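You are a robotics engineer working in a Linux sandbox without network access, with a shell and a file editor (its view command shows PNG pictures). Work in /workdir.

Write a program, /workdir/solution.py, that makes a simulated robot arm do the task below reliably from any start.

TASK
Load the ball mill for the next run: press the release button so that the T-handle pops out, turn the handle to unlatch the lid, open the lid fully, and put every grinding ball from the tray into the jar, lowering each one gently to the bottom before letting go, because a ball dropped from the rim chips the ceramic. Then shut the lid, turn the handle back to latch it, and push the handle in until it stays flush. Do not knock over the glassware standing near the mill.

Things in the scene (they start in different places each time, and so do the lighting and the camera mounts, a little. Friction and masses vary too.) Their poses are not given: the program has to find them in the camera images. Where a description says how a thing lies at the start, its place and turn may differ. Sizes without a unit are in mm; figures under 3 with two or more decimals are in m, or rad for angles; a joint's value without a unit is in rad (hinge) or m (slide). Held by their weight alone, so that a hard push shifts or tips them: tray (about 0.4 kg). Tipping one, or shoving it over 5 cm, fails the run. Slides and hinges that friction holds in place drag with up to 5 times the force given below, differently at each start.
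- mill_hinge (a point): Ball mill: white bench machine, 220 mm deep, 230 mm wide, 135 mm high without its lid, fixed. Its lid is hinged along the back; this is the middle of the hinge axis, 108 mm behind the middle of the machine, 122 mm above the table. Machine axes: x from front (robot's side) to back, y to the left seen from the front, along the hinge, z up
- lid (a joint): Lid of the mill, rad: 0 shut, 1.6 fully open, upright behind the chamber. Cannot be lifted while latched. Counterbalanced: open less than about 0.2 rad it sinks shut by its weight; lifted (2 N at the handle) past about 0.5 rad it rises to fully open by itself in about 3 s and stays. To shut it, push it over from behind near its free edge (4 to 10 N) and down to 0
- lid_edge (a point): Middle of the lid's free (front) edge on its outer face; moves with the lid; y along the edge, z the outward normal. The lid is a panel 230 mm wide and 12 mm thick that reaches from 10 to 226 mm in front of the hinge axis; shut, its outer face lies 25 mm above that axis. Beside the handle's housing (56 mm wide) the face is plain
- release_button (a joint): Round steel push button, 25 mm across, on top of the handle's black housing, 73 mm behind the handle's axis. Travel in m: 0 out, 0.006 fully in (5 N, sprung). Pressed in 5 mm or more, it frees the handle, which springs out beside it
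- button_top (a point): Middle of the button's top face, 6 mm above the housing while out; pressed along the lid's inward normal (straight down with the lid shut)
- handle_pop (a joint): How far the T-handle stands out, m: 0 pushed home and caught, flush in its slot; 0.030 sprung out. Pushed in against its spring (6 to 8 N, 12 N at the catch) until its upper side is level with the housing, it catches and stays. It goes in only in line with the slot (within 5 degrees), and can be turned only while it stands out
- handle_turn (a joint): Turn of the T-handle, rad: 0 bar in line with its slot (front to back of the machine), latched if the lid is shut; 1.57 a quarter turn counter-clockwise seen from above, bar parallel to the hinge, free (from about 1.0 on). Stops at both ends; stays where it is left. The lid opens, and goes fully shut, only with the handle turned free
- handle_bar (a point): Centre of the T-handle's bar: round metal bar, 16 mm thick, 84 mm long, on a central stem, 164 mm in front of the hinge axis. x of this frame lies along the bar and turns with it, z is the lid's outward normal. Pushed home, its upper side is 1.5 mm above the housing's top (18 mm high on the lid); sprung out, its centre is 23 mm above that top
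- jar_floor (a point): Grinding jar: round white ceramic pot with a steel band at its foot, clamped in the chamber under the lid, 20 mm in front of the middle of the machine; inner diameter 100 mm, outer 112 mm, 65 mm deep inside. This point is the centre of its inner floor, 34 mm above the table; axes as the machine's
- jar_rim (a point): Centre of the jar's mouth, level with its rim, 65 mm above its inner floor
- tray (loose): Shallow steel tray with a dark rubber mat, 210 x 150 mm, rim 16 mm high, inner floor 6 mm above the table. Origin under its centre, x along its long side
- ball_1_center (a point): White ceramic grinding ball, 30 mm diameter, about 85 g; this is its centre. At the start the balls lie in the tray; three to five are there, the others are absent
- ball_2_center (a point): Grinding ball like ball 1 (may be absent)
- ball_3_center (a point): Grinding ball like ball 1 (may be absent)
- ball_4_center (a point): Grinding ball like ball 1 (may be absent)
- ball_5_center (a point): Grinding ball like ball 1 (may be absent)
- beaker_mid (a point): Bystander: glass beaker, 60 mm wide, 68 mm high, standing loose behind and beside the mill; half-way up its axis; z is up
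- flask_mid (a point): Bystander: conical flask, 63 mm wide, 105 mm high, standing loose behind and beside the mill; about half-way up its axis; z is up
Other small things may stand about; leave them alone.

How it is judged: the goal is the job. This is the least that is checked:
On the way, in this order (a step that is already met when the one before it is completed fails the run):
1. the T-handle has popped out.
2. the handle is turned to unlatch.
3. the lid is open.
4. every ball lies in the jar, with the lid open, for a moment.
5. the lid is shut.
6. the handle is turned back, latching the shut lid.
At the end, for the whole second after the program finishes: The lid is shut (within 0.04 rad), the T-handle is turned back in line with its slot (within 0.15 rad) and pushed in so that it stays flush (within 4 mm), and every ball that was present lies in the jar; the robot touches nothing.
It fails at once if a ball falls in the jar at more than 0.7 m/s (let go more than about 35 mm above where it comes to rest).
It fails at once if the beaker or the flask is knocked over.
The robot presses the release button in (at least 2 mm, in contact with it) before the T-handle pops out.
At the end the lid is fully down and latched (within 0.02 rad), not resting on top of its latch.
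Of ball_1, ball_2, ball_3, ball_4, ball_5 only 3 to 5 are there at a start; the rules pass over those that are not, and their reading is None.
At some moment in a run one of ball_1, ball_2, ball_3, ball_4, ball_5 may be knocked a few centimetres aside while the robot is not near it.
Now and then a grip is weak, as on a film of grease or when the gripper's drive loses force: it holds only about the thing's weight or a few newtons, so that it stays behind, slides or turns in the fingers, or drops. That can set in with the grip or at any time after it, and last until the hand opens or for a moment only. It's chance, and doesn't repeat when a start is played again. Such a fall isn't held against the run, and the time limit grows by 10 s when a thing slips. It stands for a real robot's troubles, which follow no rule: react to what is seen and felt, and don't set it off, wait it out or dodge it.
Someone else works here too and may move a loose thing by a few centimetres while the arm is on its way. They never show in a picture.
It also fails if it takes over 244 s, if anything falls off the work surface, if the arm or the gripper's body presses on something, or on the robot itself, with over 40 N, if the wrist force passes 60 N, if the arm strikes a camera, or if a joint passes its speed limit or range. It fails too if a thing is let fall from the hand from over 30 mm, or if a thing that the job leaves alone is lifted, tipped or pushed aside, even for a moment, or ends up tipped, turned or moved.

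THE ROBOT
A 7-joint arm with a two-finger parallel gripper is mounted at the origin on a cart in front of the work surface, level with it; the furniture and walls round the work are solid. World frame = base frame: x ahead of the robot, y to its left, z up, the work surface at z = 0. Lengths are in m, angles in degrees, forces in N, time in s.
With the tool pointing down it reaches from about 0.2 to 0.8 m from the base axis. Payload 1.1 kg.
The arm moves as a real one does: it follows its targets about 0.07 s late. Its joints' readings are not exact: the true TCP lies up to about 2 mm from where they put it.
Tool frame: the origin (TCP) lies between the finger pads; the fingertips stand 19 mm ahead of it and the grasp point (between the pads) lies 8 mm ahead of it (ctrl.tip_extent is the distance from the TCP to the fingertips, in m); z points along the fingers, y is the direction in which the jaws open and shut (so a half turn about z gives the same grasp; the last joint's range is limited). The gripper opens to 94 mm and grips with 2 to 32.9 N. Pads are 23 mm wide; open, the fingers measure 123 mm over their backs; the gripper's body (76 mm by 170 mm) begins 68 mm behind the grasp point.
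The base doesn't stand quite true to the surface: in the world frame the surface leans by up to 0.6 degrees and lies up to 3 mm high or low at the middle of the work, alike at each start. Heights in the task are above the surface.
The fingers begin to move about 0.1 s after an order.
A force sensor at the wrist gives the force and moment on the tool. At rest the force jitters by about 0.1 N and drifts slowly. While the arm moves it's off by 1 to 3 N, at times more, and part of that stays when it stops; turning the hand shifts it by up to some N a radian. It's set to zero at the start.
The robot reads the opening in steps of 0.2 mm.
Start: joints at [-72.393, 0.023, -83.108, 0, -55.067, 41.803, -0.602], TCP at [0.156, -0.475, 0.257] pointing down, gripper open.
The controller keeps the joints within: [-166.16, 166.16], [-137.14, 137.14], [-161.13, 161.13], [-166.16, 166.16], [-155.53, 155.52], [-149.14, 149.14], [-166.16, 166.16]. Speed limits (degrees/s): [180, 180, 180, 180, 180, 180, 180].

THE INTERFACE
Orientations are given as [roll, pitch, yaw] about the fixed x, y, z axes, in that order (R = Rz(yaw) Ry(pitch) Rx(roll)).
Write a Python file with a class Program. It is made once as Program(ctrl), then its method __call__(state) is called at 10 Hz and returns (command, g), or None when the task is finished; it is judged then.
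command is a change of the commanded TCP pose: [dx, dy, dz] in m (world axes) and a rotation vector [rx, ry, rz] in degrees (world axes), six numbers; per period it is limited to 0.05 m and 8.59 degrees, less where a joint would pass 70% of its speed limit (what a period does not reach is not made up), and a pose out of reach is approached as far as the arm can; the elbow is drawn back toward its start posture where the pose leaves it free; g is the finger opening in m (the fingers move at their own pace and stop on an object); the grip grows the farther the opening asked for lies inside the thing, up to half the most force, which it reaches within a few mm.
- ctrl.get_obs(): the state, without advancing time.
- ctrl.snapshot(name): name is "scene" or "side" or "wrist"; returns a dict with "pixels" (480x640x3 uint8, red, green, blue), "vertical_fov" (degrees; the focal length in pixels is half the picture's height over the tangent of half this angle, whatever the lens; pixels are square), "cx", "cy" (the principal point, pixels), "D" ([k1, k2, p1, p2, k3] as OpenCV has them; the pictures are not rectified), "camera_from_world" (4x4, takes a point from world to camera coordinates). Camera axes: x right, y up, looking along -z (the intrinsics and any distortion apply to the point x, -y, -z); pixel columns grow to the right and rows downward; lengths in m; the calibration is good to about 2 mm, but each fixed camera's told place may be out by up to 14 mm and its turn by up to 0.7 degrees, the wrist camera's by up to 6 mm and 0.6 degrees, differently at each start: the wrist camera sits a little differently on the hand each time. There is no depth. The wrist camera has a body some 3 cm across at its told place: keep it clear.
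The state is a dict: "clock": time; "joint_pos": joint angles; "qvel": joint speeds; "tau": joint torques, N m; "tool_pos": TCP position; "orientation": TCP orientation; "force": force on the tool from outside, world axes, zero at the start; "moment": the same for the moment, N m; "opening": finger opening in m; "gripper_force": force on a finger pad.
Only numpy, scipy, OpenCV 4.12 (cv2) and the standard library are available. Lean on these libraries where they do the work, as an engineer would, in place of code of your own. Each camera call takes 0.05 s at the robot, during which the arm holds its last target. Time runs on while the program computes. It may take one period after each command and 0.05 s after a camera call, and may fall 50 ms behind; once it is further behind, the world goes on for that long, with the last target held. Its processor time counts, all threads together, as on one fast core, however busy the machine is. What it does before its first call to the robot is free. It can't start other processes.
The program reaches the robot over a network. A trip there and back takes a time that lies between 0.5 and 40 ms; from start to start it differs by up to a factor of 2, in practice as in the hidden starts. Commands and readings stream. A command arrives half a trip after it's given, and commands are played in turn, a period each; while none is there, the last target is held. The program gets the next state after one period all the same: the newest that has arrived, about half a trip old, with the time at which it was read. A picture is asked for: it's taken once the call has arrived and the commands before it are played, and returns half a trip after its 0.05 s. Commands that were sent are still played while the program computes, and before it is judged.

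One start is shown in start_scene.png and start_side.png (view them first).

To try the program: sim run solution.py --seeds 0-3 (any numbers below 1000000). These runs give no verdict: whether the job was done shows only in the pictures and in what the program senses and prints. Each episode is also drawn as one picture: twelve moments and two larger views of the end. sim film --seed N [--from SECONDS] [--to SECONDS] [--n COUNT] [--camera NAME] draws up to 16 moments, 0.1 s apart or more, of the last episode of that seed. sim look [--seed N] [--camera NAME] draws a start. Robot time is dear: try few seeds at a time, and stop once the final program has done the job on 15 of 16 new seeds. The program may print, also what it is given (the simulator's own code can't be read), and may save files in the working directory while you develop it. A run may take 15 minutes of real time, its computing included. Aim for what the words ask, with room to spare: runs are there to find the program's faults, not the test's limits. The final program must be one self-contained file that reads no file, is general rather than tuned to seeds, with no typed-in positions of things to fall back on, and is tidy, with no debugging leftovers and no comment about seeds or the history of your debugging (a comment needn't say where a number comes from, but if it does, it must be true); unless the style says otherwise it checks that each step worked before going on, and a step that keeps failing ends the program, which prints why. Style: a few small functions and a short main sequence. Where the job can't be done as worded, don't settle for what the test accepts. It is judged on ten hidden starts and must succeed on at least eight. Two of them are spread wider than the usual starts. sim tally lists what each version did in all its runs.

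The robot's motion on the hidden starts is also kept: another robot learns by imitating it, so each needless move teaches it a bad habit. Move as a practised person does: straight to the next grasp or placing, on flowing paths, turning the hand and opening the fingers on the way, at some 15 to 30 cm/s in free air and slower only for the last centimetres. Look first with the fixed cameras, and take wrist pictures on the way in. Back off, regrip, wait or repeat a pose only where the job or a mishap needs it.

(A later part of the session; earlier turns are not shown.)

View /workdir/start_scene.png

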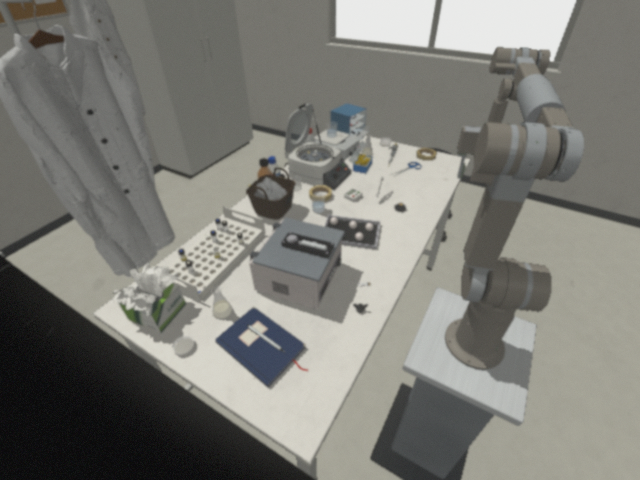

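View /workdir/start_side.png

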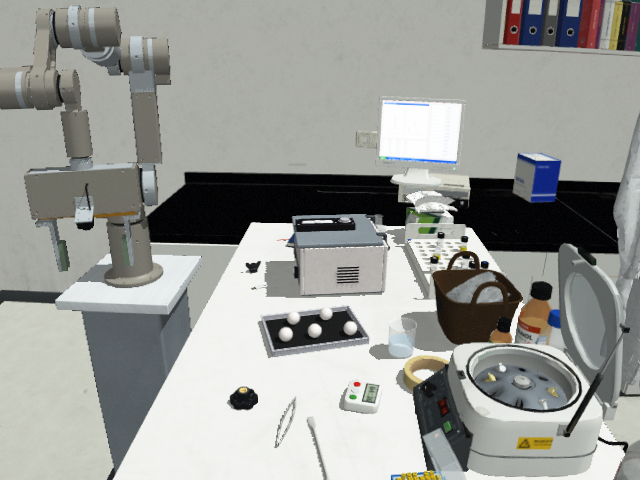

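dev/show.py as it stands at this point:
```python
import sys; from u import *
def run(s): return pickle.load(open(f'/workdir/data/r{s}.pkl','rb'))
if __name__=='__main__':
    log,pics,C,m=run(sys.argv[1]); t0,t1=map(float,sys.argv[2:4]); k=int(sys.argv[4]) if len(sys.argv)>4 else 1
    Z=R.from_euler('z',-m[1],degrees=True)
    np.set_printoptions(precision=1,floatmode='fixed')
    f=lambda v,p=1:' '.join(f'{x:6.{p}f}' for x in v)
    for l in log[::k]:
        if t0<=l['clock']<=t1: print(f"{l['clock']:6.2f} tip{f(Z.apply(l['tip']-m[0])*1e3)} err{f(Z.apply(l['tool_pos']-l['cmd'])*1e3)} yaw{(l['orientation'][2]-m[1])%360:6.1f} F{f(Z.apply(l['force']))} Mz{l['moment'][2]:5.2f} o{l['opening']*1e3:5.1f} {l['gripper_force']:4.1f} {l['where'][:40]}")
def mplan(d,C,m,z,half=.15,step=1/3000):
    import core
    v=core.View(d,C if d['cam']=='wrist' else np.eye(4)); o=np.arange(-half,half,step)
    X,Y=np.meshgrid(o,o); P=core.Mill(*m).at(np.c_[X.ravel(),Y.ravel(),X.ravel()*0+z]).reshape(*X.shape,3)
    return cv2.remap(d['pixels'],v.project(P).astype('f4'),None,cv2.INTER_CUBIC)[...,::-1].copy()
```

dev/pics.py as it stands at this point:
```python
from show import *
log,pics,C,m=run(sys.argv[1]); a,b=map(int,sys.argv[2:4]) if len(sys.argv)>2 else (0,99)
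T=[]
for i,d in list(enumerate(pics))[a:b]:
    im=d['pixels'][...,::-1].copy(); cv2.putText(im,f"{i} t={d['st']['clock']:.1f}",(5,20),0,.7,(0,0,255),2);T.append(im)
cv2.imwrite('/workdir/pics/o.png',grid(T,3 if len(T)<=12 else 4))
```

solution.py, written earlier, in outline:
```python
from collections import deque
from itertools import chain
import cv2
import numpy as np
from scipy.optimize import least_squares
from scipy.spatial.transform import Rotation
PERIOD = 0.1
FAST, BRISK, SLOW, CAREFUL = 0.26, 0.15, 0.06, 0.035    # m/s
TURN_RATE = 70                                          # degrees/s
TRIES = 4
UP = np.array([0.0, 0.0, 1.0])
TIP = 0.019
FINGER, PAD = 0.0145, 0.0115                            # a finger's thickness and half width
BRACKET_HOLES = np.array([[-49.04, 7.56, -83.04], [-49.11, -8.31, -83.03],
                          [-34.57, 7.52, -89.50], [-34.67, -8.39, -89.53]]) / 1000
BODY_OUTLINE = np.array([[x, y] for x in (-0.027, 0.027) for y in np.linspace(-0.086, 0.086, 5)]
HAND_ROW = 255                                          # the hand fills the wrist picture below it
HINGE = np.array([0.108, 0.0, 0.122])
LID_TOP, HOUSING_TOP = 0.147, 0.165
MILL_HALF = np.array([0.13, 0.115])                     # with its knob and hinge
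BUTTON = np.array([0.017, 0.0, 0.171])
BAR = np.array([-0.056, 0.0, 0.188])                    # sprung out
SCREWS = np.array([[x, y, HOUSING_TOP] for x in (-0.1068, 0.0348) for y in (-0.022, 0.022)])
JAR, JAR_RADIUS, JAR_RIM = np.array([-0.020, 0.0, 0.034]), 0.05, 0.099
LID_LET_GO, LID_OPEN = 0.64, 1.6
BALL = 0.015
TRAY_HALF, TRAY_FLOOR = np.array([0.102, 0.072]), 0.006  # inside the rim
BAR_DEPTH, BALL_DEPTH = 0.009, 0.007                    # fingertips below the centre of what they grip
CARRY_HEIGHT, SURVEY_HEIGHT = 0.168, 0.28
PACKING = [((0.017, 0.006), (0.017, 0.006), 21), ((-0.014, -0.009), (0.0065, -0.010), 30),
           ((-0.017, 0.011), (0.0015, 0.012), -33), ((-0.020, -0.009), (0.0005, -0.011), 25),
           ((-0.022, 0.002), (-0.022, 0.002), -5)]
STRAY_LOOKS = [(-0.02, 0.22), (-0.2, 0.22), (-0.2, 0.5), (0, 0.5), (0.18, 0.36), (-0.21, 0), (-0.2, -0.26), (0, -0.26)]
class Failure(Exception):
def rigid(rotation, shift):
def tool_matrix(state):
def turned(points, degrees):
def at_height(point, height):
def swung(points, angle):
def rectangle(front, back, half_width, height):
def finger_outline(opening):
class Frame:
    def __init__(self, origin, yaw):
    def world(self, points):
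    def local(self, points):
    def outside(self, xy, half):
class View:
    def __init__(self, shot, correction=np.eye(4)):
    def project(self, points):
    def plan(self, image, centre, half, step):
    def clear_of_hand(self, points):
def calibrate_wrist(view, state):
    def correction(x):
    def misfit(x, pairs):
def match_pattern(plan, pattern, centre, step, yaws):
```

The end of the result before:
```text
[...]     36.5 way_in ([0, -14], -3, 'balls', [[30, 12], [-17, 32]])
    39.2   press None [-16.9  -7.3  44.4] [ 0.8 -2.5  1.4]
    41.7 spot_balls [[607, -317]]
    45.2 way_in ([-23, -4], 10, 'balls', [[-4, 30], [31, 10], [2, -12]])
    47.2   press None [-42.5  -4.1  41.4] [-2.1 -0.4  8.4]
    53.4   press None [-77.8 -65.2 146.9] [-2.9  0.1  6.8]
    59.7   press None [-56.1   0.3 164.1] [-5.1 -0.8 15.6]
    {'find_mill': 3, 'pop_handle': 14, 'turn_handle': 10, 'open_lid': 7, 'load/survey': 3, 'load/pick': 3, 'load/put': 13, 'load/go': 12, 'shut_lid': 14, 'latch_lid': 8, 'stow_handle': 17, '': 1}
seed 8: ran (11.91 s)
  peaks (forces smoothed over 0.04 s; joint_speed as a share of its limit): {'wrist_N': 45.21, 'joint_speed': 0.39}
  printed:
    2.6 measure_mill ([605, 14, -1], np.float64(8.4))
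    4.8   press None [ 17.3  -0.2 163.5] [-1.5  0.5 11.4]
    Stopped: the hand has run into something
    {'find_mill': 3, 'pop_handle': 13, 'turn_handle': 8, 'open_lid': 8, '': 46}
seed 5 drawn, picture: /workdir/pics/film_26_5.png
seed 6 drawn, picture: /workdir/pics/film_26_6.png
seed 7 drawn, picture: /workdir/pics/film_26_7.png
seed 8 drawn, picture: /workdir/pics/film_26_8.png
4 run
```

```bash
cd /workdir/dev; python3 show.py 8 9.5 12| cut -c1-135; python3 show.py 6 18 19.8| cut -c1-135; echo; python3 show.py 6 24.5 29| cut -c1-135; echo;  python3 show.py 7 27.5 30| cut -c1-135; echo;python3 show.py 7 34.5 36.5| cut -c1-135;  python3 pics.py 6 8 24; sim film --seed 8 --from 10 --to 11.9 --n 12 --camera side
```

View /workdir/pics/o.png

```text
  9.51 tip -25.8   -0.6  229.5 err -13.9   -2.9  -10.0 yaw 269.8 F  -2.5    5.3   -0.7 Mz-0.31 o 16.0 16.5 open_lid/until
  9.61 tip -20.3   -0.6  235.8 err -14.7   -3.0   -9.6 yaw 269.8 F  -2.0    3.7    0.4 Mz-0.32 o 16.0 16.5 open_lid/until
  9.71 tip -14.3   -0.5  242.1 err -15.3   -2.9   -8.8 yaw 269.8 F  -3.1    3.3    1.0 Mz-0.32 o 16.0 16.5 open_lid/until
  9.81 tip  -7.8   -0.4  248.2 err -15.1   -2.9   -7.6 yaw 269.8 F  -2.1    3.3    2.0 Mz-0.34 o 16.0 16.5 open_lid/until
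  9.91 tip  -1.3   -0.4  253.8 err -13.6   -3.1   -5.9 yaw 269.8 F  -3.0    4.2    2.2 Mz-0.36 o 16.0 16.5 open_lid/until
 10.01 tip   4.8   -0.3  258.6 err -10.9   -3.2   -3.7 yaw 269.8 F  -2.7    4.3    2.9 Mz-0.35 o 16.0 16.5 open_lid/until
 10.11 tip   9.8   -0.3  262.2 err  -7.5   -3.3   -1.5 yaw 269.8 F  -3.1    4.6    4.1 Mz-0.35 o 16.0 16.5 open_lid/wait
 10.21 tip  13.4   -0.2  264.5 err  -3.3   -3.3   -1.4 yaw 269.8 F  -2.7    3.6    5.2 Mz-0.31 o 16.0 16.5 open_lid/go
 10.31 tip  18.0   -0.5  264.8 err   4.6   -3.5   -6.4 yaw 269.9 F   2.0    1.5   -0.4 Mz-0.01 o 28.7  0.0 open_lid/go
 10.41 tip  18.0    0.3  266.0 err  11.4   -2.6  -16.0 yaw 269.9 F   4.9    5.3   -1.8 Mz-0.24 o 45.7  1.6 open_lid/go
 10.51 tip  15.4    0.7  272.4 err  18.6   -2.2  -25.6 yaw 270.0 F   1.8    1.8   -1.4 Mz-0.01 o 49.5  0.0 open_lid/go
 10.61 tip  19.0    0.9  281.4 err  21.0   -1.9  -16.3 yaw 270.1 F  29.2    1.2  -35.0 Mz 0.10 o 49.7 15.7 
 18.08 tip  -2.5    5.2   58.3 err   0.5   -0.8    6.7 yaw 201.0 F  -1.2   -0.7   -0.8 Mz 0.03 o 28.9 16.4 load/put/lower/until
 18.18 tip  -2.4    5.2   54.9 err   0.5   -0.8    6.5 yaw 201.0 F  -0.7   -0.7   -0.3 Mz 0.03 o 28.9 16.4 load/put/lower/until
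 18.28 tip  -2.5    5.2   51.5 err   0.4   -0.8    5.7 yaw 201.0 F  -0.9   -0.5   -0.4 Mz 0.04 o 28.9 16.4 load/put/lower/until
 18.38 tip  -2.7    5.5   48.4 err   0.2   -0.5    5.3 yaw 201.0 F  -1.3   -0.6   -0.9 Mz 0.04 o 28.9 16.5 load/put/lower/_press/press
 18.48 tip  -2.7    5.7   45.7 err   0.2   -0.3    4.5 yaw 201.0 F  -1.1   -0.7   -0.6 Mz 0.03 o 28.9 16.4 load/put/lower/_press/press
 18.58 tip  -2.8    5.7   43.3 err   0.2   -0.3    2.3 yaw 201.0 F  -1.7   -0.2    5.4 Mz 0.03 o 28.9 16.4 load/put/wait
 18.68 tip  -2.4    5.8   43.2 err   0.5   -0.2    1.7 yaw 201.0 F  -2.8    0.6    7.5 Mz 0.04 o 28.9 16.5 load/put/go
 18.78 tip  -2.3    5.7   42.4 err   0.6   -0.3   -0.6 yaw 201.0 F  -1.1   -0.6    0.2 Mz 0.03 o 33.3  0.0 load/put/go
 18.88 tip  -2.4    5.7   42.2 err   0.5   -0.3   -3.7 yaw 201.0 F  -1.4   -0.7   -0.1 Mz 0.04 o 33.9  0.0 load/put/go
 18.98 tip  -2.4    5.7   42.3 err   0.5   -0.3   -9.9 yaw 201.0 F  -0.9   -0.6    0.3 Mz 0.03 o 34.1  0.0 load/go
 19.08 tip  -5.2    5.5   42.3 err  -2.1   -0.5  -20.8 yaw 201.0 F  -1.8   -0.2    0.0 Mz 0.03 o 34.1  0.0 load/go
 19.18 tip  -7.7    5.3   48.5 err  -4.5   -0.7  -31.3 yaw 201.0 F  -2.8   -0.1    0.1 Mz 0.03 o 34.1  0.0 load/go
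 19.28 tip  -5.8    5.5   64.5 err  -2.7   -0.5  -37.4 yaw 201.0 F  -1.7   -0.2   -1.1 Mz 0.03 o 34.1  0.0 load/go
 19.38 tip  -4.1    5.6   86.3 err   0.5   -1.9  -39.0 yaw 201.0 F  -0.7   -0.8   -0.7 Mz 0.03 o 34.1  0.0 load/pick/go
 19.48 tip  -3.3    6.0  111.1 err   5.6   -6.1  -34.8 yaw 201.0 F  -0.5   -0.3    0.4 Mz 0.04 o 34.1  0.0 load/pick/go
 19.58 tip  -5.0    8.5  134.9 err  12.8  -12.6  -24.7 yaw 201.0 F  -0.3   -0.9    2.3 Mz 0.04 o 40.6  0.0 load/pick/go
 19.68 tip -10.7   14.6  153.6 err  20.6  -20.1  -12.9 yaw 201.1 F  -0.5   -0.1    1.3 Mz 0.04 o 41.8  0.0 load/pick/go
 19.78 tip -18.6   25.7  168.4 err  29.0  -25.8   -0.4 yaw 201.4 F   0.8   -0.9   -0.0 Mz 0.05 o 42.0  0.0 load/pick/go

 24.53 tip -84.2   28.3  172.5 err -19.1   29.6    4.5 yaw 209.9 F  -1.5   -0.6   -0.0 Mz 0.04 o 28.9 16.5 load/put/until
 24.63 tip -73.2    8.8  172.5 err -15.1   21.0    5.4 yaw 210.0 F  -1.7    1.5   -0.0 Mz 0.03 o 28.9 16.5 load/put/until
 24.78 tip -63.9   -6.8  171.5 err -11.1    9.8    6.9 yaw 210.0 F  -3.1   -0.6   -0.7 Mz 0.04 o 28.9 16.5 load/put/until
 24.88 tip -56.7  -14.6  169.4 err  -9.1    1.6   10.0 yaw 210.0 F  -0.4   -1.1   -1.0 Mz 0.04 o 28.9 16.5 load/put/until
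 24.98 tip -51.0  -17.8  164.9 err  -9.7   -4.9   13.1 yaw 209.9 F  -0.6   -1.2   -0.9 Mz 0.04 o 28.9 16.5 load/put/until
 25.08 tip -45.9  -17.6  158.1 err -11.6   -8.5   16.2 yaw 209.9 F  -0.5    0.5   -0.9 Mz 0.04 o 28.9 16.4 load/put/until
 25.18 tip -39.1  -16.7  149.2 err -11.1  -10.9   18.7 yaw 209.7 F  -1.0    0.3    0.3 Mz 0.03 o 28.9 16.4 load/put/until
 25.28 tip -31.9  -12.7  138.4 err  -8.1   -9.2   20.5 yaw 209.7 F  -0.8   -0.8    0.3 Mz 0.03 o 28.9 16.5 load/put/until
 25.38 tip -26.0   -8.2  126.3 err  -4.3   -5.8   22.2 yaw 209.8 F  -0.6   -0.7   -0.9 Mz 0.03 o 28.9 16.4 load/put/until
 25.48 tip -20.0   -5.0  115.8 err   0.9   -3.0   25.4 yaw 209.9 F  -0.6   -0.3    0.3 Mz 0.02 o 28.9 16.5 load/put/lower/until
 25.58 tip -17.1   -3.3  103.5 err   3.7   -1.3   25.2 yaw 210.0 F  -1.5   -1.5   -1.1 Mz 0.03 o 28.9 16.4 load/put/lower/until
 25.68 tip -18.7   -2.8   88.6 err   2.2   -0.8   19.7 yaw 210.0 F  -1.7   -0.7   -1.0 Mz 0.04 o 28.9 16.4 load/put/lower/until
 25.78 tip -20.2   -2.8   76.0 err   0.8   -0.8   13.8 yaw 210.0 F  -1.0    0.1   -0.6 Mz 0.05 o 28.9 16.4 load/put/lower/until
 25.88 tip -20.6   -2.8   67.2 err   0.3   -0.8    9.7 yaw 210.0 F  -1.2   -0.6   -1.0 Mz 0.05 o 28.9 16.4 load/put/lower/until
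 25.98 tip -20.6   -2.8   61.3 err   0.3   -0.8    7.3 yaw 210.0 F  -1.2   -1.0   -0.7 Mz 0.05 o 28.9 16.5 load/put/lower/until
 26.08 tip -20.6   -2.8   57.2 err   0.4   -0.8    6.0 yaw 210.0 F  -1.7   -1.0   -1.1 Mz 0.03 o 28.9 16.5 load/put/lower/until
 26.18 tip -20.6   -2.8   54.0 err   0.4   -0.8    2.5 yaw 210.0 F  -0.9   -0.7   -1.4 Mz 0.04 o 28.9 16.4 load/put/until
 26.28 tip -20.9   -2.5   52.0 err   0.0   -0.5   -5.4 yaw 210.0 F  -1.2   -0.7   -1.2 Mz 0.04 o 28.9 16.4 load/put/until
 26.38 tip -20.9   -2.3   52.0 err   0.0   -0.4  -18.7 yaw 210.0 F  -1.1   -0.5   -1.0 Mz 0.03 o 28.9 16.4 load/put/until
 26.48 tip -24.6   -2.5   54.3 err  -2.0    0.2  -36.1 yaw 210.0 F  -2.1   -1.0   -2.4 Mz 0.03 o 28.9 16.4 load/put/until
 26.58 tip -25.6   -2.6   70.2 err   1.1    2.3  -43.2 yaw 210.0 F  -0.1   -0.5   -1.2 Mz 0.04 o 28.9 16.4 load/put/until
 26.68 tip -25.0   -2.6   95.7 err   8.6    6.1  -39.3 yaw 210.0 F  -1.2    0.4   -0.8 Mz 0.03 o 28.9 16.5 load/put/until
 26.78 tip -28.5   -2.8  121.5 err  13.4   10.4  -29.9 yaw 210.3 F  -0.2    1.0    1.0 Mz 0.04 o 28.9 16.4 load/put/until
 26.88 tip -35.6   -5.1  142.4 err  12.7   11.3  -18.3 yaw 210.5 F   0.0   -1.1   -0.7 Mz 0.04 o 28.9 16.4 load/put/until
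 27.03 tip -42.1  -10.2  158.9 err   8.6    7.0   -4.1 yaw 210.4 F  -1.0   -0.3   -1.4 Mz 0.04 o 28.9 16.4 load/put/until
 27.13 tip -45.8  -14.2  166.4 err   2.9    0.8    7.0 yaw 210.2 F  -0.5   -0.0   -0.3 Mz 0.03 o 28.9 16.5 load/put/until
 27.23 tip -47.8  -15.5  166.7 err  -4.3   -5.0   14.9 yaw 210.1 F  -1.5   -0.8   -1.1 Mz 0.03 o 28.9 16.4 load/put/until
 27.33 tip -48.0  -15.5  162.9 err -10.1  -10.0   21.0 yaw 209.9 F  -2.4   -1.1    1.0 Mz 0.04 o 28.9 16.4 load/put/until
 27.43 tip -42.9  -13.4  151.7 err -10.1  -12.4   21.1 yaw 209.6 F  -1.4   -0.5   -1.6 Mz 0.04 o 28.9 16.5 load/put/until
 27.53 tip -38.1   -7.9  137.8 err  -8.8   -9.9   19.9 yaw 209.7 F  -1.6    0.4   -1.7 Mz 0.05 o 28.9 16.4 load/put/until
 27.63 tip -32.8   -2.5  125.4 err  -5.1   -6.0   21.3 yaw 209.8 F  -0.2   -0.7   -1.4 Mz 0.04 o 28.9 16.4 load/put/until
 27.73 tip -26.8    1.4  114.9 err  -0.1   -0.0   -2.1 yaw 209.9 F  -2.2   -0.9   -1.4 Mz 0.05 o 24.9 14.8 load/recover/go
 27.83 tip -26.7    2.4  107.9 err   0.1    1.0  -15.3 yaw 209.8 F  -0.6   -0.7   -1.0 Mz 0.05 o 24.4 14.4 load/recover/go
 27.93 tip -28.7    2.3  112.1 err  -0.5    0.9  -23.0 yaw 208.7 F  -1.0   -1.7   -1.6 Mz 0.03 o 24.4 14.4 load/recover/go
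 28.03 tip -28.9    2.3  121.3 err   3.3    1.1  -30.7 yaw 206.1 F  -0.1   -1.2   -2.8 Mz 0.03 o 24.4 14.4 load/recover/go
 28.13 tip -30.9    2.2  134.8 err   8.1    1.3  -35.0 yaw 201.6 F  -1.8    1.3   -0.9 Mz 0.04 o 24.4 14.4 load/recover/wait
 28.23 tip -35.3    1.9  152.4 err  12.0    1.3  -32.5 yaw 195.8 F  -1.5   -0.8   -2.6 Mz 0.06 o 24.4 14.4 load/recover/wait
 28.33 tip -41.9    1.4  170.1 err  12.4    1.1  -24.1 yaw 189.9 F   2.5   -0.7   -0.4 Mz 0.03 o 24.4 14.4 load/recover/wait
 28.43 tip -49.0    0.9  184.7 err   9.6    0.8  -13.9 yaw 185.0 F  -0.7    0.7   -0.5 Mz 0.04 o 24.4 14.4 load/recover/wait
 28.53 tip -53.2    0.6  195.1 err   6.8    0.6   -4.9 yaw 181.9 F  -2.0   -0.4   -0.1 Mz 0.02 o 24.4 14.4 load/recover/wait
 28.63 tip -55.3    0.5  200.4 err   4.5    0.4    0.4 yaw 180.5 F  -0.5   -0.7   -1.0 Mz 0.01 o 24.4 14.4 load/recover/wait
 28.73 tip -57.4    0.3  201.1 err   2.5    0.3    1.1 yaw 180.1 F  -1.4   -0.1   -2.0 Mz 0.02 o 24.4 14.4 load/recover/wait
 28.83 tip -58.6    0.2  200.3 err   1.4    0.2    0.3 yaw 180.0 F  -0.7   -0.4   -1.4 Mz 0.00 o 24.4 14.4 load/recover/wait
 28.93 tip -59.2    0.2  200.2 err   0.8    0.2    0.2 yaw 180.0 F  -1.3   -0.1   -1.3 Mz 0.02 o 24.4 14.4 load/go

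 27.52 tip -30.5   -8.6   44.3 err  -8.4    1.0   -1.4 yaw 210.1 F  -1.1    0.7   -1.2 Mz-0.02 o 29.1 16.4 load/put/lower/until
 27.62 tip -26.0   -7.5   45.1 err  -7.1    2.2    0.1 yaw 210.2 F  -0.6   -0.4   -0.7 Mz-0.01 o 29.1 16.5 load/put/lower/until
 27.73 tip -22.0   -6.7   45.4 err  -5.6    3.2    0.8 yaw 210.3 F  -0.9    0.5   -0.8 Mz-0.00 o 29.1 16.4 load/put/lower/until
 27.82 tip -18.6   -7.5   45.1 err  -4.0    2.4    0.9 yaw 210.3 F  -0.2   -0.1   -0.4 Mz-0.01 o 29.1 16.5 load/put/lower/until
 27.93 tip -16.0   -8.7   44.8 err  -2.2    1.3    0.8 yaw 210.1 F  -0.3   -0.5   -1.3 Mz-0.00 o 29.1 16.4 load/put/lower/until
 28.02 tip -14.3   -9.6   44.7 err  -0.8    0.4    2.0 yaw 210.1 F  -0.3   -0.1   -0.8 Mz-0.01 o 29.1 16.5 load/put/lower/_press/press
 28.12 tip -13.5  -10.0   44.4 err  -0.0   -0.0    2.9 yaw 210.0 F  -0.8   -0.3   -0.6 Mz-0.01 o 29.1 16.5 load/put/lower/_press/press
 28.23 tip -13.4  -10.3   43.4 err   0.1   -0.3    3.2 yaw 210.0 F  -1.0    0.4   -0.8 Mz-0.02 o 29.1 16.5 load/put/lower/_press/press
 28.32 tip -13.3  -10.3   42.6 err   0.2   -0.3    3.7 yaw 210.0 F  -0.5    0.1   -0.6 Mz-0.01 o 29.1 16.4 load/put/lower/_press/press
 28.43 tip -12.4  -10.2   41.9 err   1.0   -0.2    4.2 yaw 210.0 F  -0.9    0.2   -0.8 Mz-0.01 o 29.1 16.4 load/put/lower/_press/press
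 28.52 tip -11.7  -10.0   41.1 err   1.7   -0.0    4.7 yaw 210.0 F  -0.9    0.2   -0.6 Mz-0.02 o 29.1 16.5 load/put/lower/_press/press
 28.62 tip -11.2   -9.9   40.6 err   2.2    0.1    4.3 yaw 210.0 F  -2.1    0.6    4.8 Mz-0.00 o 29.1 16.4 load/put/wait
 28.73 tip -10.9   -9.8   40.6 err   2.5    0.1    3.7 yaw 210.0 F  -2.6   -0.0    6.6 Mz-0.01 o 29.1 16.5 load/put/go
 28.82 tip -10.6   -9.8   39.9 err   2.7    0.2    1.5 yaw 210.0 F  -0.5    0.5   -0.2 Mz-0.01 o 33.3  0.0 load/put/go
 28.93 tip -11.2   -9.9   39.3 err   2.2    0.1   -2.1 yaw 210.0 F  -0.7   -0.0    0.0 Mz-0.02 o 33.9  0.0 load/put/go
 29.02 tip -11.3   -9.9   39.3 err   2.1    0.0   -8.5 yaw 210.0 F  -0.3    0.2   -0.1 Mz-0.01 o 34.1  0.0 load/go
 29.12 tip -13.9  -10.5   39.4 err  -0.3   -0.5  -19.6 yaw 210.0 F  -0.5    0.3   -0.2 Mz-0.00 o 34.1  0.0 load/go
 29.23 tip -18.0  -11.4   44.5 err  -4.3   -1.4  -31.9 yaw 210.0 F  -1.8    0.4   -1.3 Mz-0.03 o 34.1  0.0 load/go
 29.32 tip -17.2  -11.2   59.8 err  -3.6   -1.2  -39.7 yaw 210.0 F  -0.7    0.3    0.3 Mz-0.00 o 34.1  0.0 load/go
 29.43 tip -15.1  -10.8   82.6 err  -1.3    1.4  -41.3 yaw 210.0 F   0.4    1.5    0.3 Mz-0.02 o 34.1  0.0 load/pick/go
 29.52 tip -13.7  -11.0  108.9 err   0.9    7.7  -36.6 yaw 210.0 F   0.6    0.8    0.3 Mz-0.01 o 34.1  0.0 load/pick/go
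 29.62 tip -13.3  -14.2  133.9 err   2.9   17.3  -26.0 yaw 209.1 F  -1.2   -1.7    1.1 Mz 0.00 o 40.6  0.0 load/pick/go
 29.73 tip -13.9  -22.8  153.6 err   4.6   28.2  -13.5 yaw 207.0 F   0.3   -0.1    0.0 Mz-0.01 o 41.8  0.0 load/pick/go
 29.82 tip -15.7  -38.0  165.7 err   5.8   36.7   -3.9 yaw 203.5 F  -0.7    0.5   -1.0 Mz-0.02 o 42.0  0.0 load/pick/go
 29.93 tip -15.6  -58.5  174.7 err   9.0   42.1    5.2 yaw 198.8 F  -0.5   -0.1    0.0 Mz-0.00 o 42.0  0.0 load/pick/go

 34.53 tip -52.0   11.0  169.2 err  -2.8   -5.2    9.7 yaw 145.0 F  -0.9   -0.3   -0.8 Mz 0.01 o 29.1 16.4 load/put/until
 34.63 tip -51.4   15.0  165.2 err  -6.0    3.8   13.4 yaw 142.8 F  -0.7    0.6   -0.6 Mz-0.00 o 29.1 16.4 load/put/until
 34.73 tip -48.8   15.7  160.5 err  -7.7   10.1   18.5 yaw 138.8 F   0.1    1.9   -0.7 Mz 0.01 o 29.1 16.4 load/put/until
 34.83 tip -43.2   13.5  154.7 err  -6.1   12.9   24.2 yaw 133.3 F  -0.9   -0.6   -1.1 Mz 0.01 o 29.1 16.4 load/put/until
 34.93 tip -37.9    8.9  145.6 err  -3.3   11.6   27.7 yaw 127.3 F   0.4    0.9    0.3 Mz 0.01 o 29.1 16.4 load/put/until
 35.03 tip -34.4    4.4  133.5 err  -1.1    8.8   29.4 yaw 122.5 F   1.7   -0.2   -0.2 Mz-0.00 o 29.1 16.4 load/put/until
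 35.13 tip -32.1    1.5  120.3 err   0.7    6.5   29.9 yaw 119.4 F   1.0   -0.0   -0.4 Mz 0.00 o 29.1 16.4 load/put/lower/until
 35.23 tip -30.9   -0.1  105.9 err   1.9    4.9   27.7 yaw 117.9 F   0.5   -0.8   -1.2 Mz 0.01 o 29.1 16.4 load/put/lower/until
 35.33 tip -31.6   -2.0   90.4 err   1.3    3.0   21.5 yaw 117.4 F   0.3    0.4   -1.1 Mz-0.00 o 29.1 16.4 load/put/lower/until
 35.43 tip -32.7   -3.5   77.0 err   0.3    1.5   14.7 yaw 117.2 F  -0.1   -0.8   -1.2 Mz-0.00 o 29.1 16.4 load/put/lower/until
 35.53 tip -33.0   -4.4   67.6 err  -0.0    0.6   10.1 yaw 117.1 F  -0.2   -0.0   -1.2 Mz-0.00 o 29.1 16.5 load/put/lower/until
 35.63 tip -32.9   -4.9   61.5 err   0.1    0.1    7.5 yaw 117.0 F  -0.5    0.2   -0.7 Mz-0.00 o 29.1 16.5 load/put/lower/until
 35.73 tip -32.7   -5.1   57.3 err   0.3   -0.1    6.1 yaw 117.0 F  -0.8    0.1   -1.1 Mz 0.01 o 29.1 16.4 load/put/lower/until
 35.83 tip -32.7   -5.2   54.0 err   0.3   -0.2    2.6 yaw 117.0 F  -0.7    0.1   -0.7 Mz 0.00 o 29.1 16.5 load/put/until
 35.93 tip -33.0   -5.3   52.0 err   0.0   -0.3   -5.2 yaw 117.1 F  -0.4   -0.2   -0.8 Mz 0.02 o 29.1 16.5 load/put/until
 36.03 tip -33.0   -5.3   52.0 err   0.0   -0.3  -18.2 yaw 118.0 F  -0.7   -0.2   -1.5 Mz 0.00 o 29.1 16.5 load/put/until
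 36.13 tip -36.1   -6.1   53.9 err  -2.1   -2.1  -35.7 yaw 120.2 F  -0.9   -0.7   -1.0 Mz 0.00 o 29.1 16.4 load/put/until
 36.23 tip -36.3   -6.1   66.9 err   0.2   -5.4  -45.6 yaw 123.6 F  -0.3   -0.2   -1.8 Mz-0.03 o 28.9 18.7 load/put/until
 36.33 tip -36.0   -6.0   88.0 err   4.6  -10.8  -46.2 yaw 128.3 F   3.0    1.3   -4.0 Mz-0.03 o 28.9 19.1 load/put/until
 36.43 tip -38.5   -5.0  111.4 err   7.3  -16.4  -39.5 yaw 133.4 F  -0.1    0.7   -0.6 Mz 0.00 o 29.1 16.4 load/put/until
picture: /workdir/dev/pics/part_0_8.png
```

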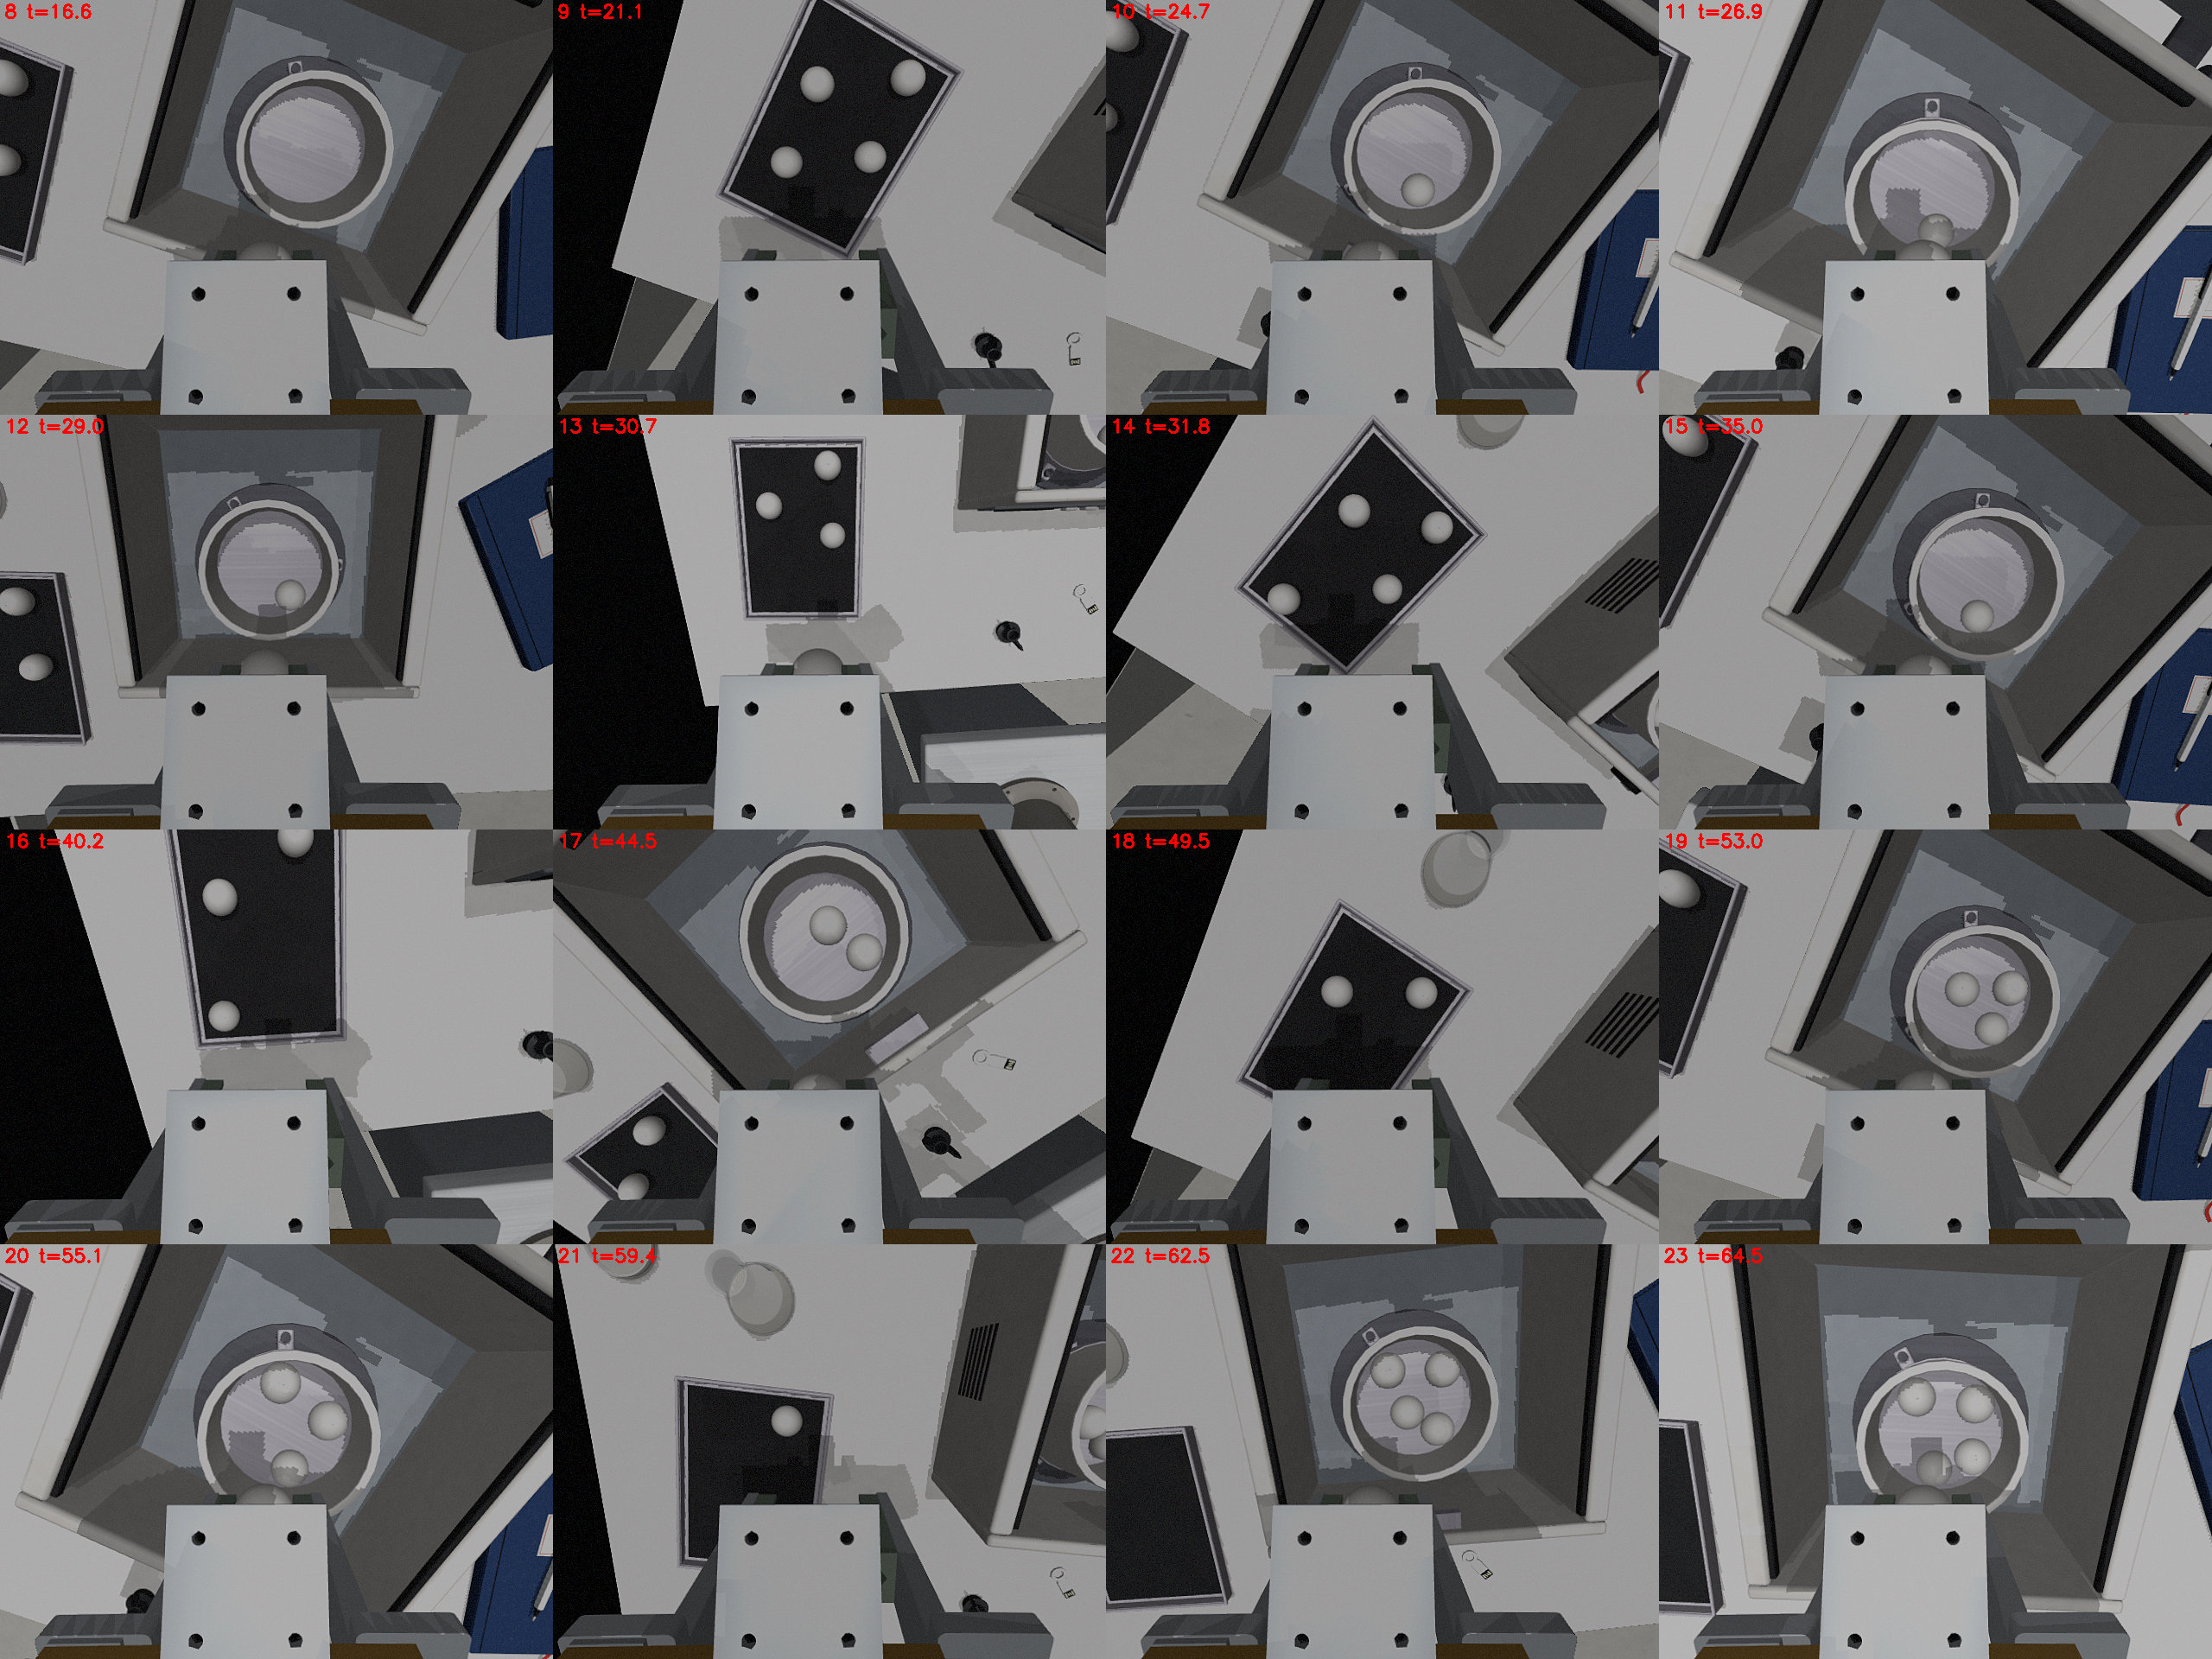

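```bash
cd /workdir/dev; cat > pack3.py <<'E'
import numpy as np,sys,time
W=list(map(float,sys.argv[1].split(','))); TM=int(sys.argv[2]); SP=float(sys.argv[3]); KN=float(sys.argv[4]); PW=float(sys.argv[5])
rng=np.random.default_rng(0)
def offs(B,p,e):
    q=(B-p[...,None])/e[...,None]
    return q-(np.clip(q.real,-11.5,11.5)+1j*np.sign(q.imag)*np.clip(abs(q.imag),14.5,29.5)),q
def squeeze(B,p,e):
    f,q=offs(B,p,e); return (np.exp((15-abs(f))/3)+.7*np.exp((30-abs(q))/9)).sum(-1)
def relax(B,p,e,it=3):
    for _ in range(it):
        f,q=offs(B,p,e)
        B=B+e[...,None]*(f*np.maximum(15/(abs(f)+1e-6)-1,0)+q*np.maximum(30/(abs(q)+1e-6)-1,0))
        D=B[...,None]-B[...,None,:];B=B+.5*(D*np.maximum(30/(abs(D)+1e-6)-1,0)).sum(-1)
        B=B*np.minimum(1,35/(abs(B)+1e-6))
    return B
def spots(step):
    u=np.linspace(-1,1,2*round(23.5/step)+1)*23.5; vm=np.sqrt(47.2**2-(abs(u)+11.5)**2)-31.5
    return np.concatenate([a+1j*np.linspace(-b,b,round(2*b/step)+1) for a,b in zip(u,np.maximum(vm,0))])
F,C=spots(2),spots(6)
E=np.exp(1j*np.radians(np.arange(-TM,TM+1,15)))
def plan(B,left):
    e=np.repeat(E,len(F));p=np.outer(E,F).ravel();now=squeeze(B,p,e)+.1*abs(np.angle(e))+10*(p.real>20)
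    if not left: i=now.argmin(); return p[i],p[i],e[i]
    ce=np.repeat(E,len(C));cp=np.outer(E,C).ravel()
    if len(B)==0: return 19+6j,19+6j,np.exp(.3j)
    i=now.reshape(len(E),-1).argmin(1)+np.arange(len(E))*len(F); i=i[np.argsort(now[i])[:6]]
    a=np.repeat(p[i],len(C)+1);ee=np.repeat(e[i],len(C)+1);b=np.c_[np.outer(e[i],C),p[i]].ravel();cost=np.repeat(now[i],len(C)+1)
    X=np.tile(B,(len(a),1))
    for s in np.linspace(0,1,9): X=relax(X,a+s*(b-a),ee)
    f,q=offs(X,b,ee);jam=np.maximum(np.maximum(15-abs(f),30-abs(q)).max(1),0)
    X=np.c_[X,b];nxt=squeeze(X[:,None],cp[None],ce[None]).min(1)
    tot=cost+W[left-1]*nxt+4*jam+SP*abs(b-a)+.15*(abs(b-a)>1)+10*(b.real>20)-PW*(left>1)*abs(X.sum(1))
    j=tot.argmin();return a[j],b[j],ee[j]
nz=lambda s,*sh: s*(rng.normal(size=sh)+1j*rng.normal(size=sh))
R=[];T=0
for n in range(60):
    B=np.zeros(0,complex);r=[];kn=rng.integers(1,5) if rng.random()<KN else -1
    for k in range(5):
        if k==kn:
            i=rng.integers(k);v=np.exp(2j*np.pi*rng.random())*2
            for _ in range(20): B[i]+=v;B=relax(B,np.array(500+0j),np.array(1+0j))
        t=time.time();a,b,e=plan(B+nz(.7,k),4-k);T=max(T,time.time()-t);err=nz(.8);a,b,e=np.array(a+err),np.array(b+err),np.array(e);p=a
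        if k:
            f,q=offs(B,a,e);r+=[(15-abs(f)).max(),(30-abs(q)).max(),abs(b-a)];B0=B;B=relax(B,a,e,10)
            for s in np.linspace(0,1,20):
                p2=np.array(a+s*(b-a));B2=relax(B,p2,e,5);f,q=offs(B2,p2,e)
                if max((15-abs(f)).max(),(30-abs(q)).max())>.6 or abs(B2-B).max()>3*abs(b-a)/19+.3: break
                B,p=B2,p2
            V=B-B0;B=relax(B+V/(abs(V)+2)*rng.uniform(0,4,k),p,e)
        B=np.r_[B,p+nz(1.5)]
    R.append(r)
R=np.array(R);np.set_printoptions(precision=1,suppress=True)
print(sys.argv[1:],'t',round(T,2),'4th f/b',np.percentile(R[:,6],[50,90,100]),np.percentile(R[:,7],[50,90,100]),'5th',np.percentile(R[:,9],[50,90,100]),np.percentile(R[:,10],[50,90,100]),'slides',R[:,2::3].mean(0))
E
export OMP_NUM_THREADS=1; for kn in 0 1; do for a in "1,3,6,6 60 .01 $kn 0" "1,5,20,6 60 .01 $kn 0" "1,3,6,6 60 .01 $kn .05" "1,1,1,1 60 100 $kn 0"; do python3 pack3.py $a & done; wait; done; for a in "2,5,10,6 45 .01 .5 0" "2,5,10,6 75 .01 .5 0" "2,5,10,6 60 .01 .5 .15" "2,5,10,6 60 .01 .5 0"; do python3 pack3.py $a & done; wait
```

```text
['1,1,1,1', '60', '100', '0', '0'] t 0.03 4th f/b [-1.1  1.1  4.2] [ 0.4  3.  19.3] 5th [3.4 4.8 5.2] [18.9 22.8 26. ] slides [0. 0. 0. 0.]
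['1,3,6,6', '60', '.01', '0', '.05'] t 0.03 4th f/b [-5.8 -1.5  0.6] [-3.7 -0.8  0.7] 5th [1.3 3.2 5.9] [ 2.1 13.9 26. ] slides [29.5 27.5 24.2  0. ]
['1,3,6,6', '60', '.01', '0', '0'] t 0.03 4th f/b [-6.3 -1.8  1.5] [-4.3 -1.2  1.9] 5th [0.9 3.2 5.9] [ 2.  13.9 26. ] slides [28.5 27.5 25.   0. ]
['1,5,20,6', '60', '.01', '0', '0'] t 0.03 4th f/b [-5.8 -1.6  1.5] [-3.9 -1.2  2.5] 5th [1.2 3.8 5.9] [ 2. 14. 26.] slides [28.1 27.5 24.5  0. ]
['1,1,1,1', '60', '100', '1', '0'] t 0.03 4th f/b [-0.2  2.9  6.6] [ 1.6 17.6 22.7] 5th [2.3 4.1 5.2] [16.8 21.4 24.4] slides [0. 0. 0. 0.]
['1,3,6,6', '60', '.01', '1', '.05'] t 0.03 4th f/b [-4.3 -1.   2.1] [-3.6  0.2 11. ] 5th [1.2 3.8 5.7] [ 3.6 17.8 20.1] slides [27.9 26.2 22.2  0. ]
['1,5,20,6', '60', '.01', '1', '0'] t 0.03 4th f/b [-4.7 -0.1  4.4] [-3.6  3.4 15.8] 5th [1.3 3.4 6.4] [ 2.6 17.8 21.6] slides [26.  26.3 22.7  0. ]
['1,3,6,6', '60', '.01', '1', '0'] t 0.03 4th f/b [-4.6 -0.   2.1] [-3.1  2.3 11. ] 5th [1.1 2.9 4.8] [ 2.4 14.2 20.1] slides [25.8 26.1 22.2  0. ]
['2,5,10,6', '60', '.01', '.5', '0'] t 0.02 4th f/b [-3.8  1.2  3.5] [-3.5  2.5 19.3] 5th [1.  3.2 5.7] [ 1.6 13.1 19.6] slides [26.4 26.1 23.9  0. ]
['2,5,10,6', '45', '.01', '.5', '0'] t 0.02 4th f/b [-4.3  1.1  2.9] [-3.2  3.1 20.9] 5th [1.1 3.3 6.5] [ 2.2 14.2 19.6] slides [27.3 25.8 23.1  0. ]
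['2,5,10,6', '60', '.01', '.5', '.15'] t 0.03 4th f/b [-2.6  1.2  2. ] [-2.5  0.8 21.9] 5th [0.7 3.9 6.2] [ 1.6 12.8 19.6] slides [28.9 26.2 23.6  0. ]
['2,5,10,6', '75', '.01', '.5', '0'] t 0.03 4th f/b [-3.4  1.   2.6] [-2.7  1.9 18.1] 5th [1.  2.8 5.7] [ 1.7 11.9 19.8] slides [26.2 26.4 24.3  0. ]
```

```bash
cd /workdir/dev; cat > t6.py <<'E'
import sys; sys.path.insert(0,'..')
from show import *; from solution import *
T=[]
for s in map(int,sys.argv[1:]):
    log,p,C,m=run(s); M=Frame(*m)
    _,rough=match_mill(View(p[1]),[.5,0],.42,.004,np.arange(-60,61,3))
    v=View(p[3],C);sc,c=match_mill(v,rough.origin,.17,.002,rough.yaw+np.arange(-7.5,8,1.5))
    step=.0004;dot=cv2.GaussianBlur(cv2.circle(np.zeros((25,25),np.float32),(12,12),7,1,-1),(0,0),1.5)
    o=[match_pattern(v.plan(v.log,c.world(q),.012,step),dot,c.world(q),step,[0]) for q in SCREWS]
    print(s,'rough',M.local(rough.origin)*1e3,round(rough.yaw-M.yaw,1),'closer',round(sc,2),M.local(c.origin)*1e3,round(c.yaw-M.yaw,1),[(round(a,2),((M.local(f.origin)-q)[:2]*1e3).round(1).tolist()) for (a,f),q in zip(o,SCREWS)])
    T.append(p[3]['pixels'][...,::-1])
cv2.imwrite('../pics/o.png',grid(T,3))
E
python3 t6.py 2 3 5 6 7 8
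```

View /workdir/pics/o.png

```text
2 rough [-22.7543  25.324    0.5735] -0.3 closer 0.86 [ 1.7854 -0.1672  0.5735] 1.2 [(0.84, [0.1, 0.0]), (0.85, [0.1, -0.2]), (0.51, [0.2, 0.6]), (0.69, [-0.2, -0.2])]
3 rough [ 1.0081 11.9459  1.0927] 0.8 closer 0.81 [ 0.825  -2.0529  1.0927] -0.7 [(0.89, [0.2, -0.2]), (0.78, [0.3, -0.2]), (0.92, [-0.2, -0.1]), (0.93, [-0.4, -0.4])]
5 rough [5.6565 8.1239 0.5243] 0.2 closer 0.85 [ 1.6996 -1.8933  0.5243] 0.2 [(0.87, [-0.1, 0.3]), (0.8, [0.2, -0.5]), (0.95, [-0.0, 0.1]), (0.92, [-0.2, -0.3])]
6 rough [14.7873 10.6444  0.7483] 0.6 closer 0.9 [ 0.9228 -1.5118  0.7483] 0.6 [(0.89, [0.2, 0.0]), (0.85, [0.1, -0.3]), (0.95, [-0.1, 0.0]), (0.92, [-0.2, -0.4])]
7 rough [-21.2339  13.6768   1.5558] -1.3 closer 0.85 [ 0.8189 -2.2502  1.5558] 0.2 [(0.88, [-0.2, -0.3]), (0.84, [0.1, -0.7]), (0.32, [-3.8, -0.3]), (0.36, [-1.1, -0.8])]
8 rough [11.4698 -7.7367  1.223 ] -2.4 closer 0.87 [ 1.4026 -1.8501  1.223 ] 0.6 [(0.88, [0.5, -0.1]), (0.89, [-0.1, -0.5]), (0.93, [-0.2, 0.0]), (0.89, [-0.4, -0.8])]
```

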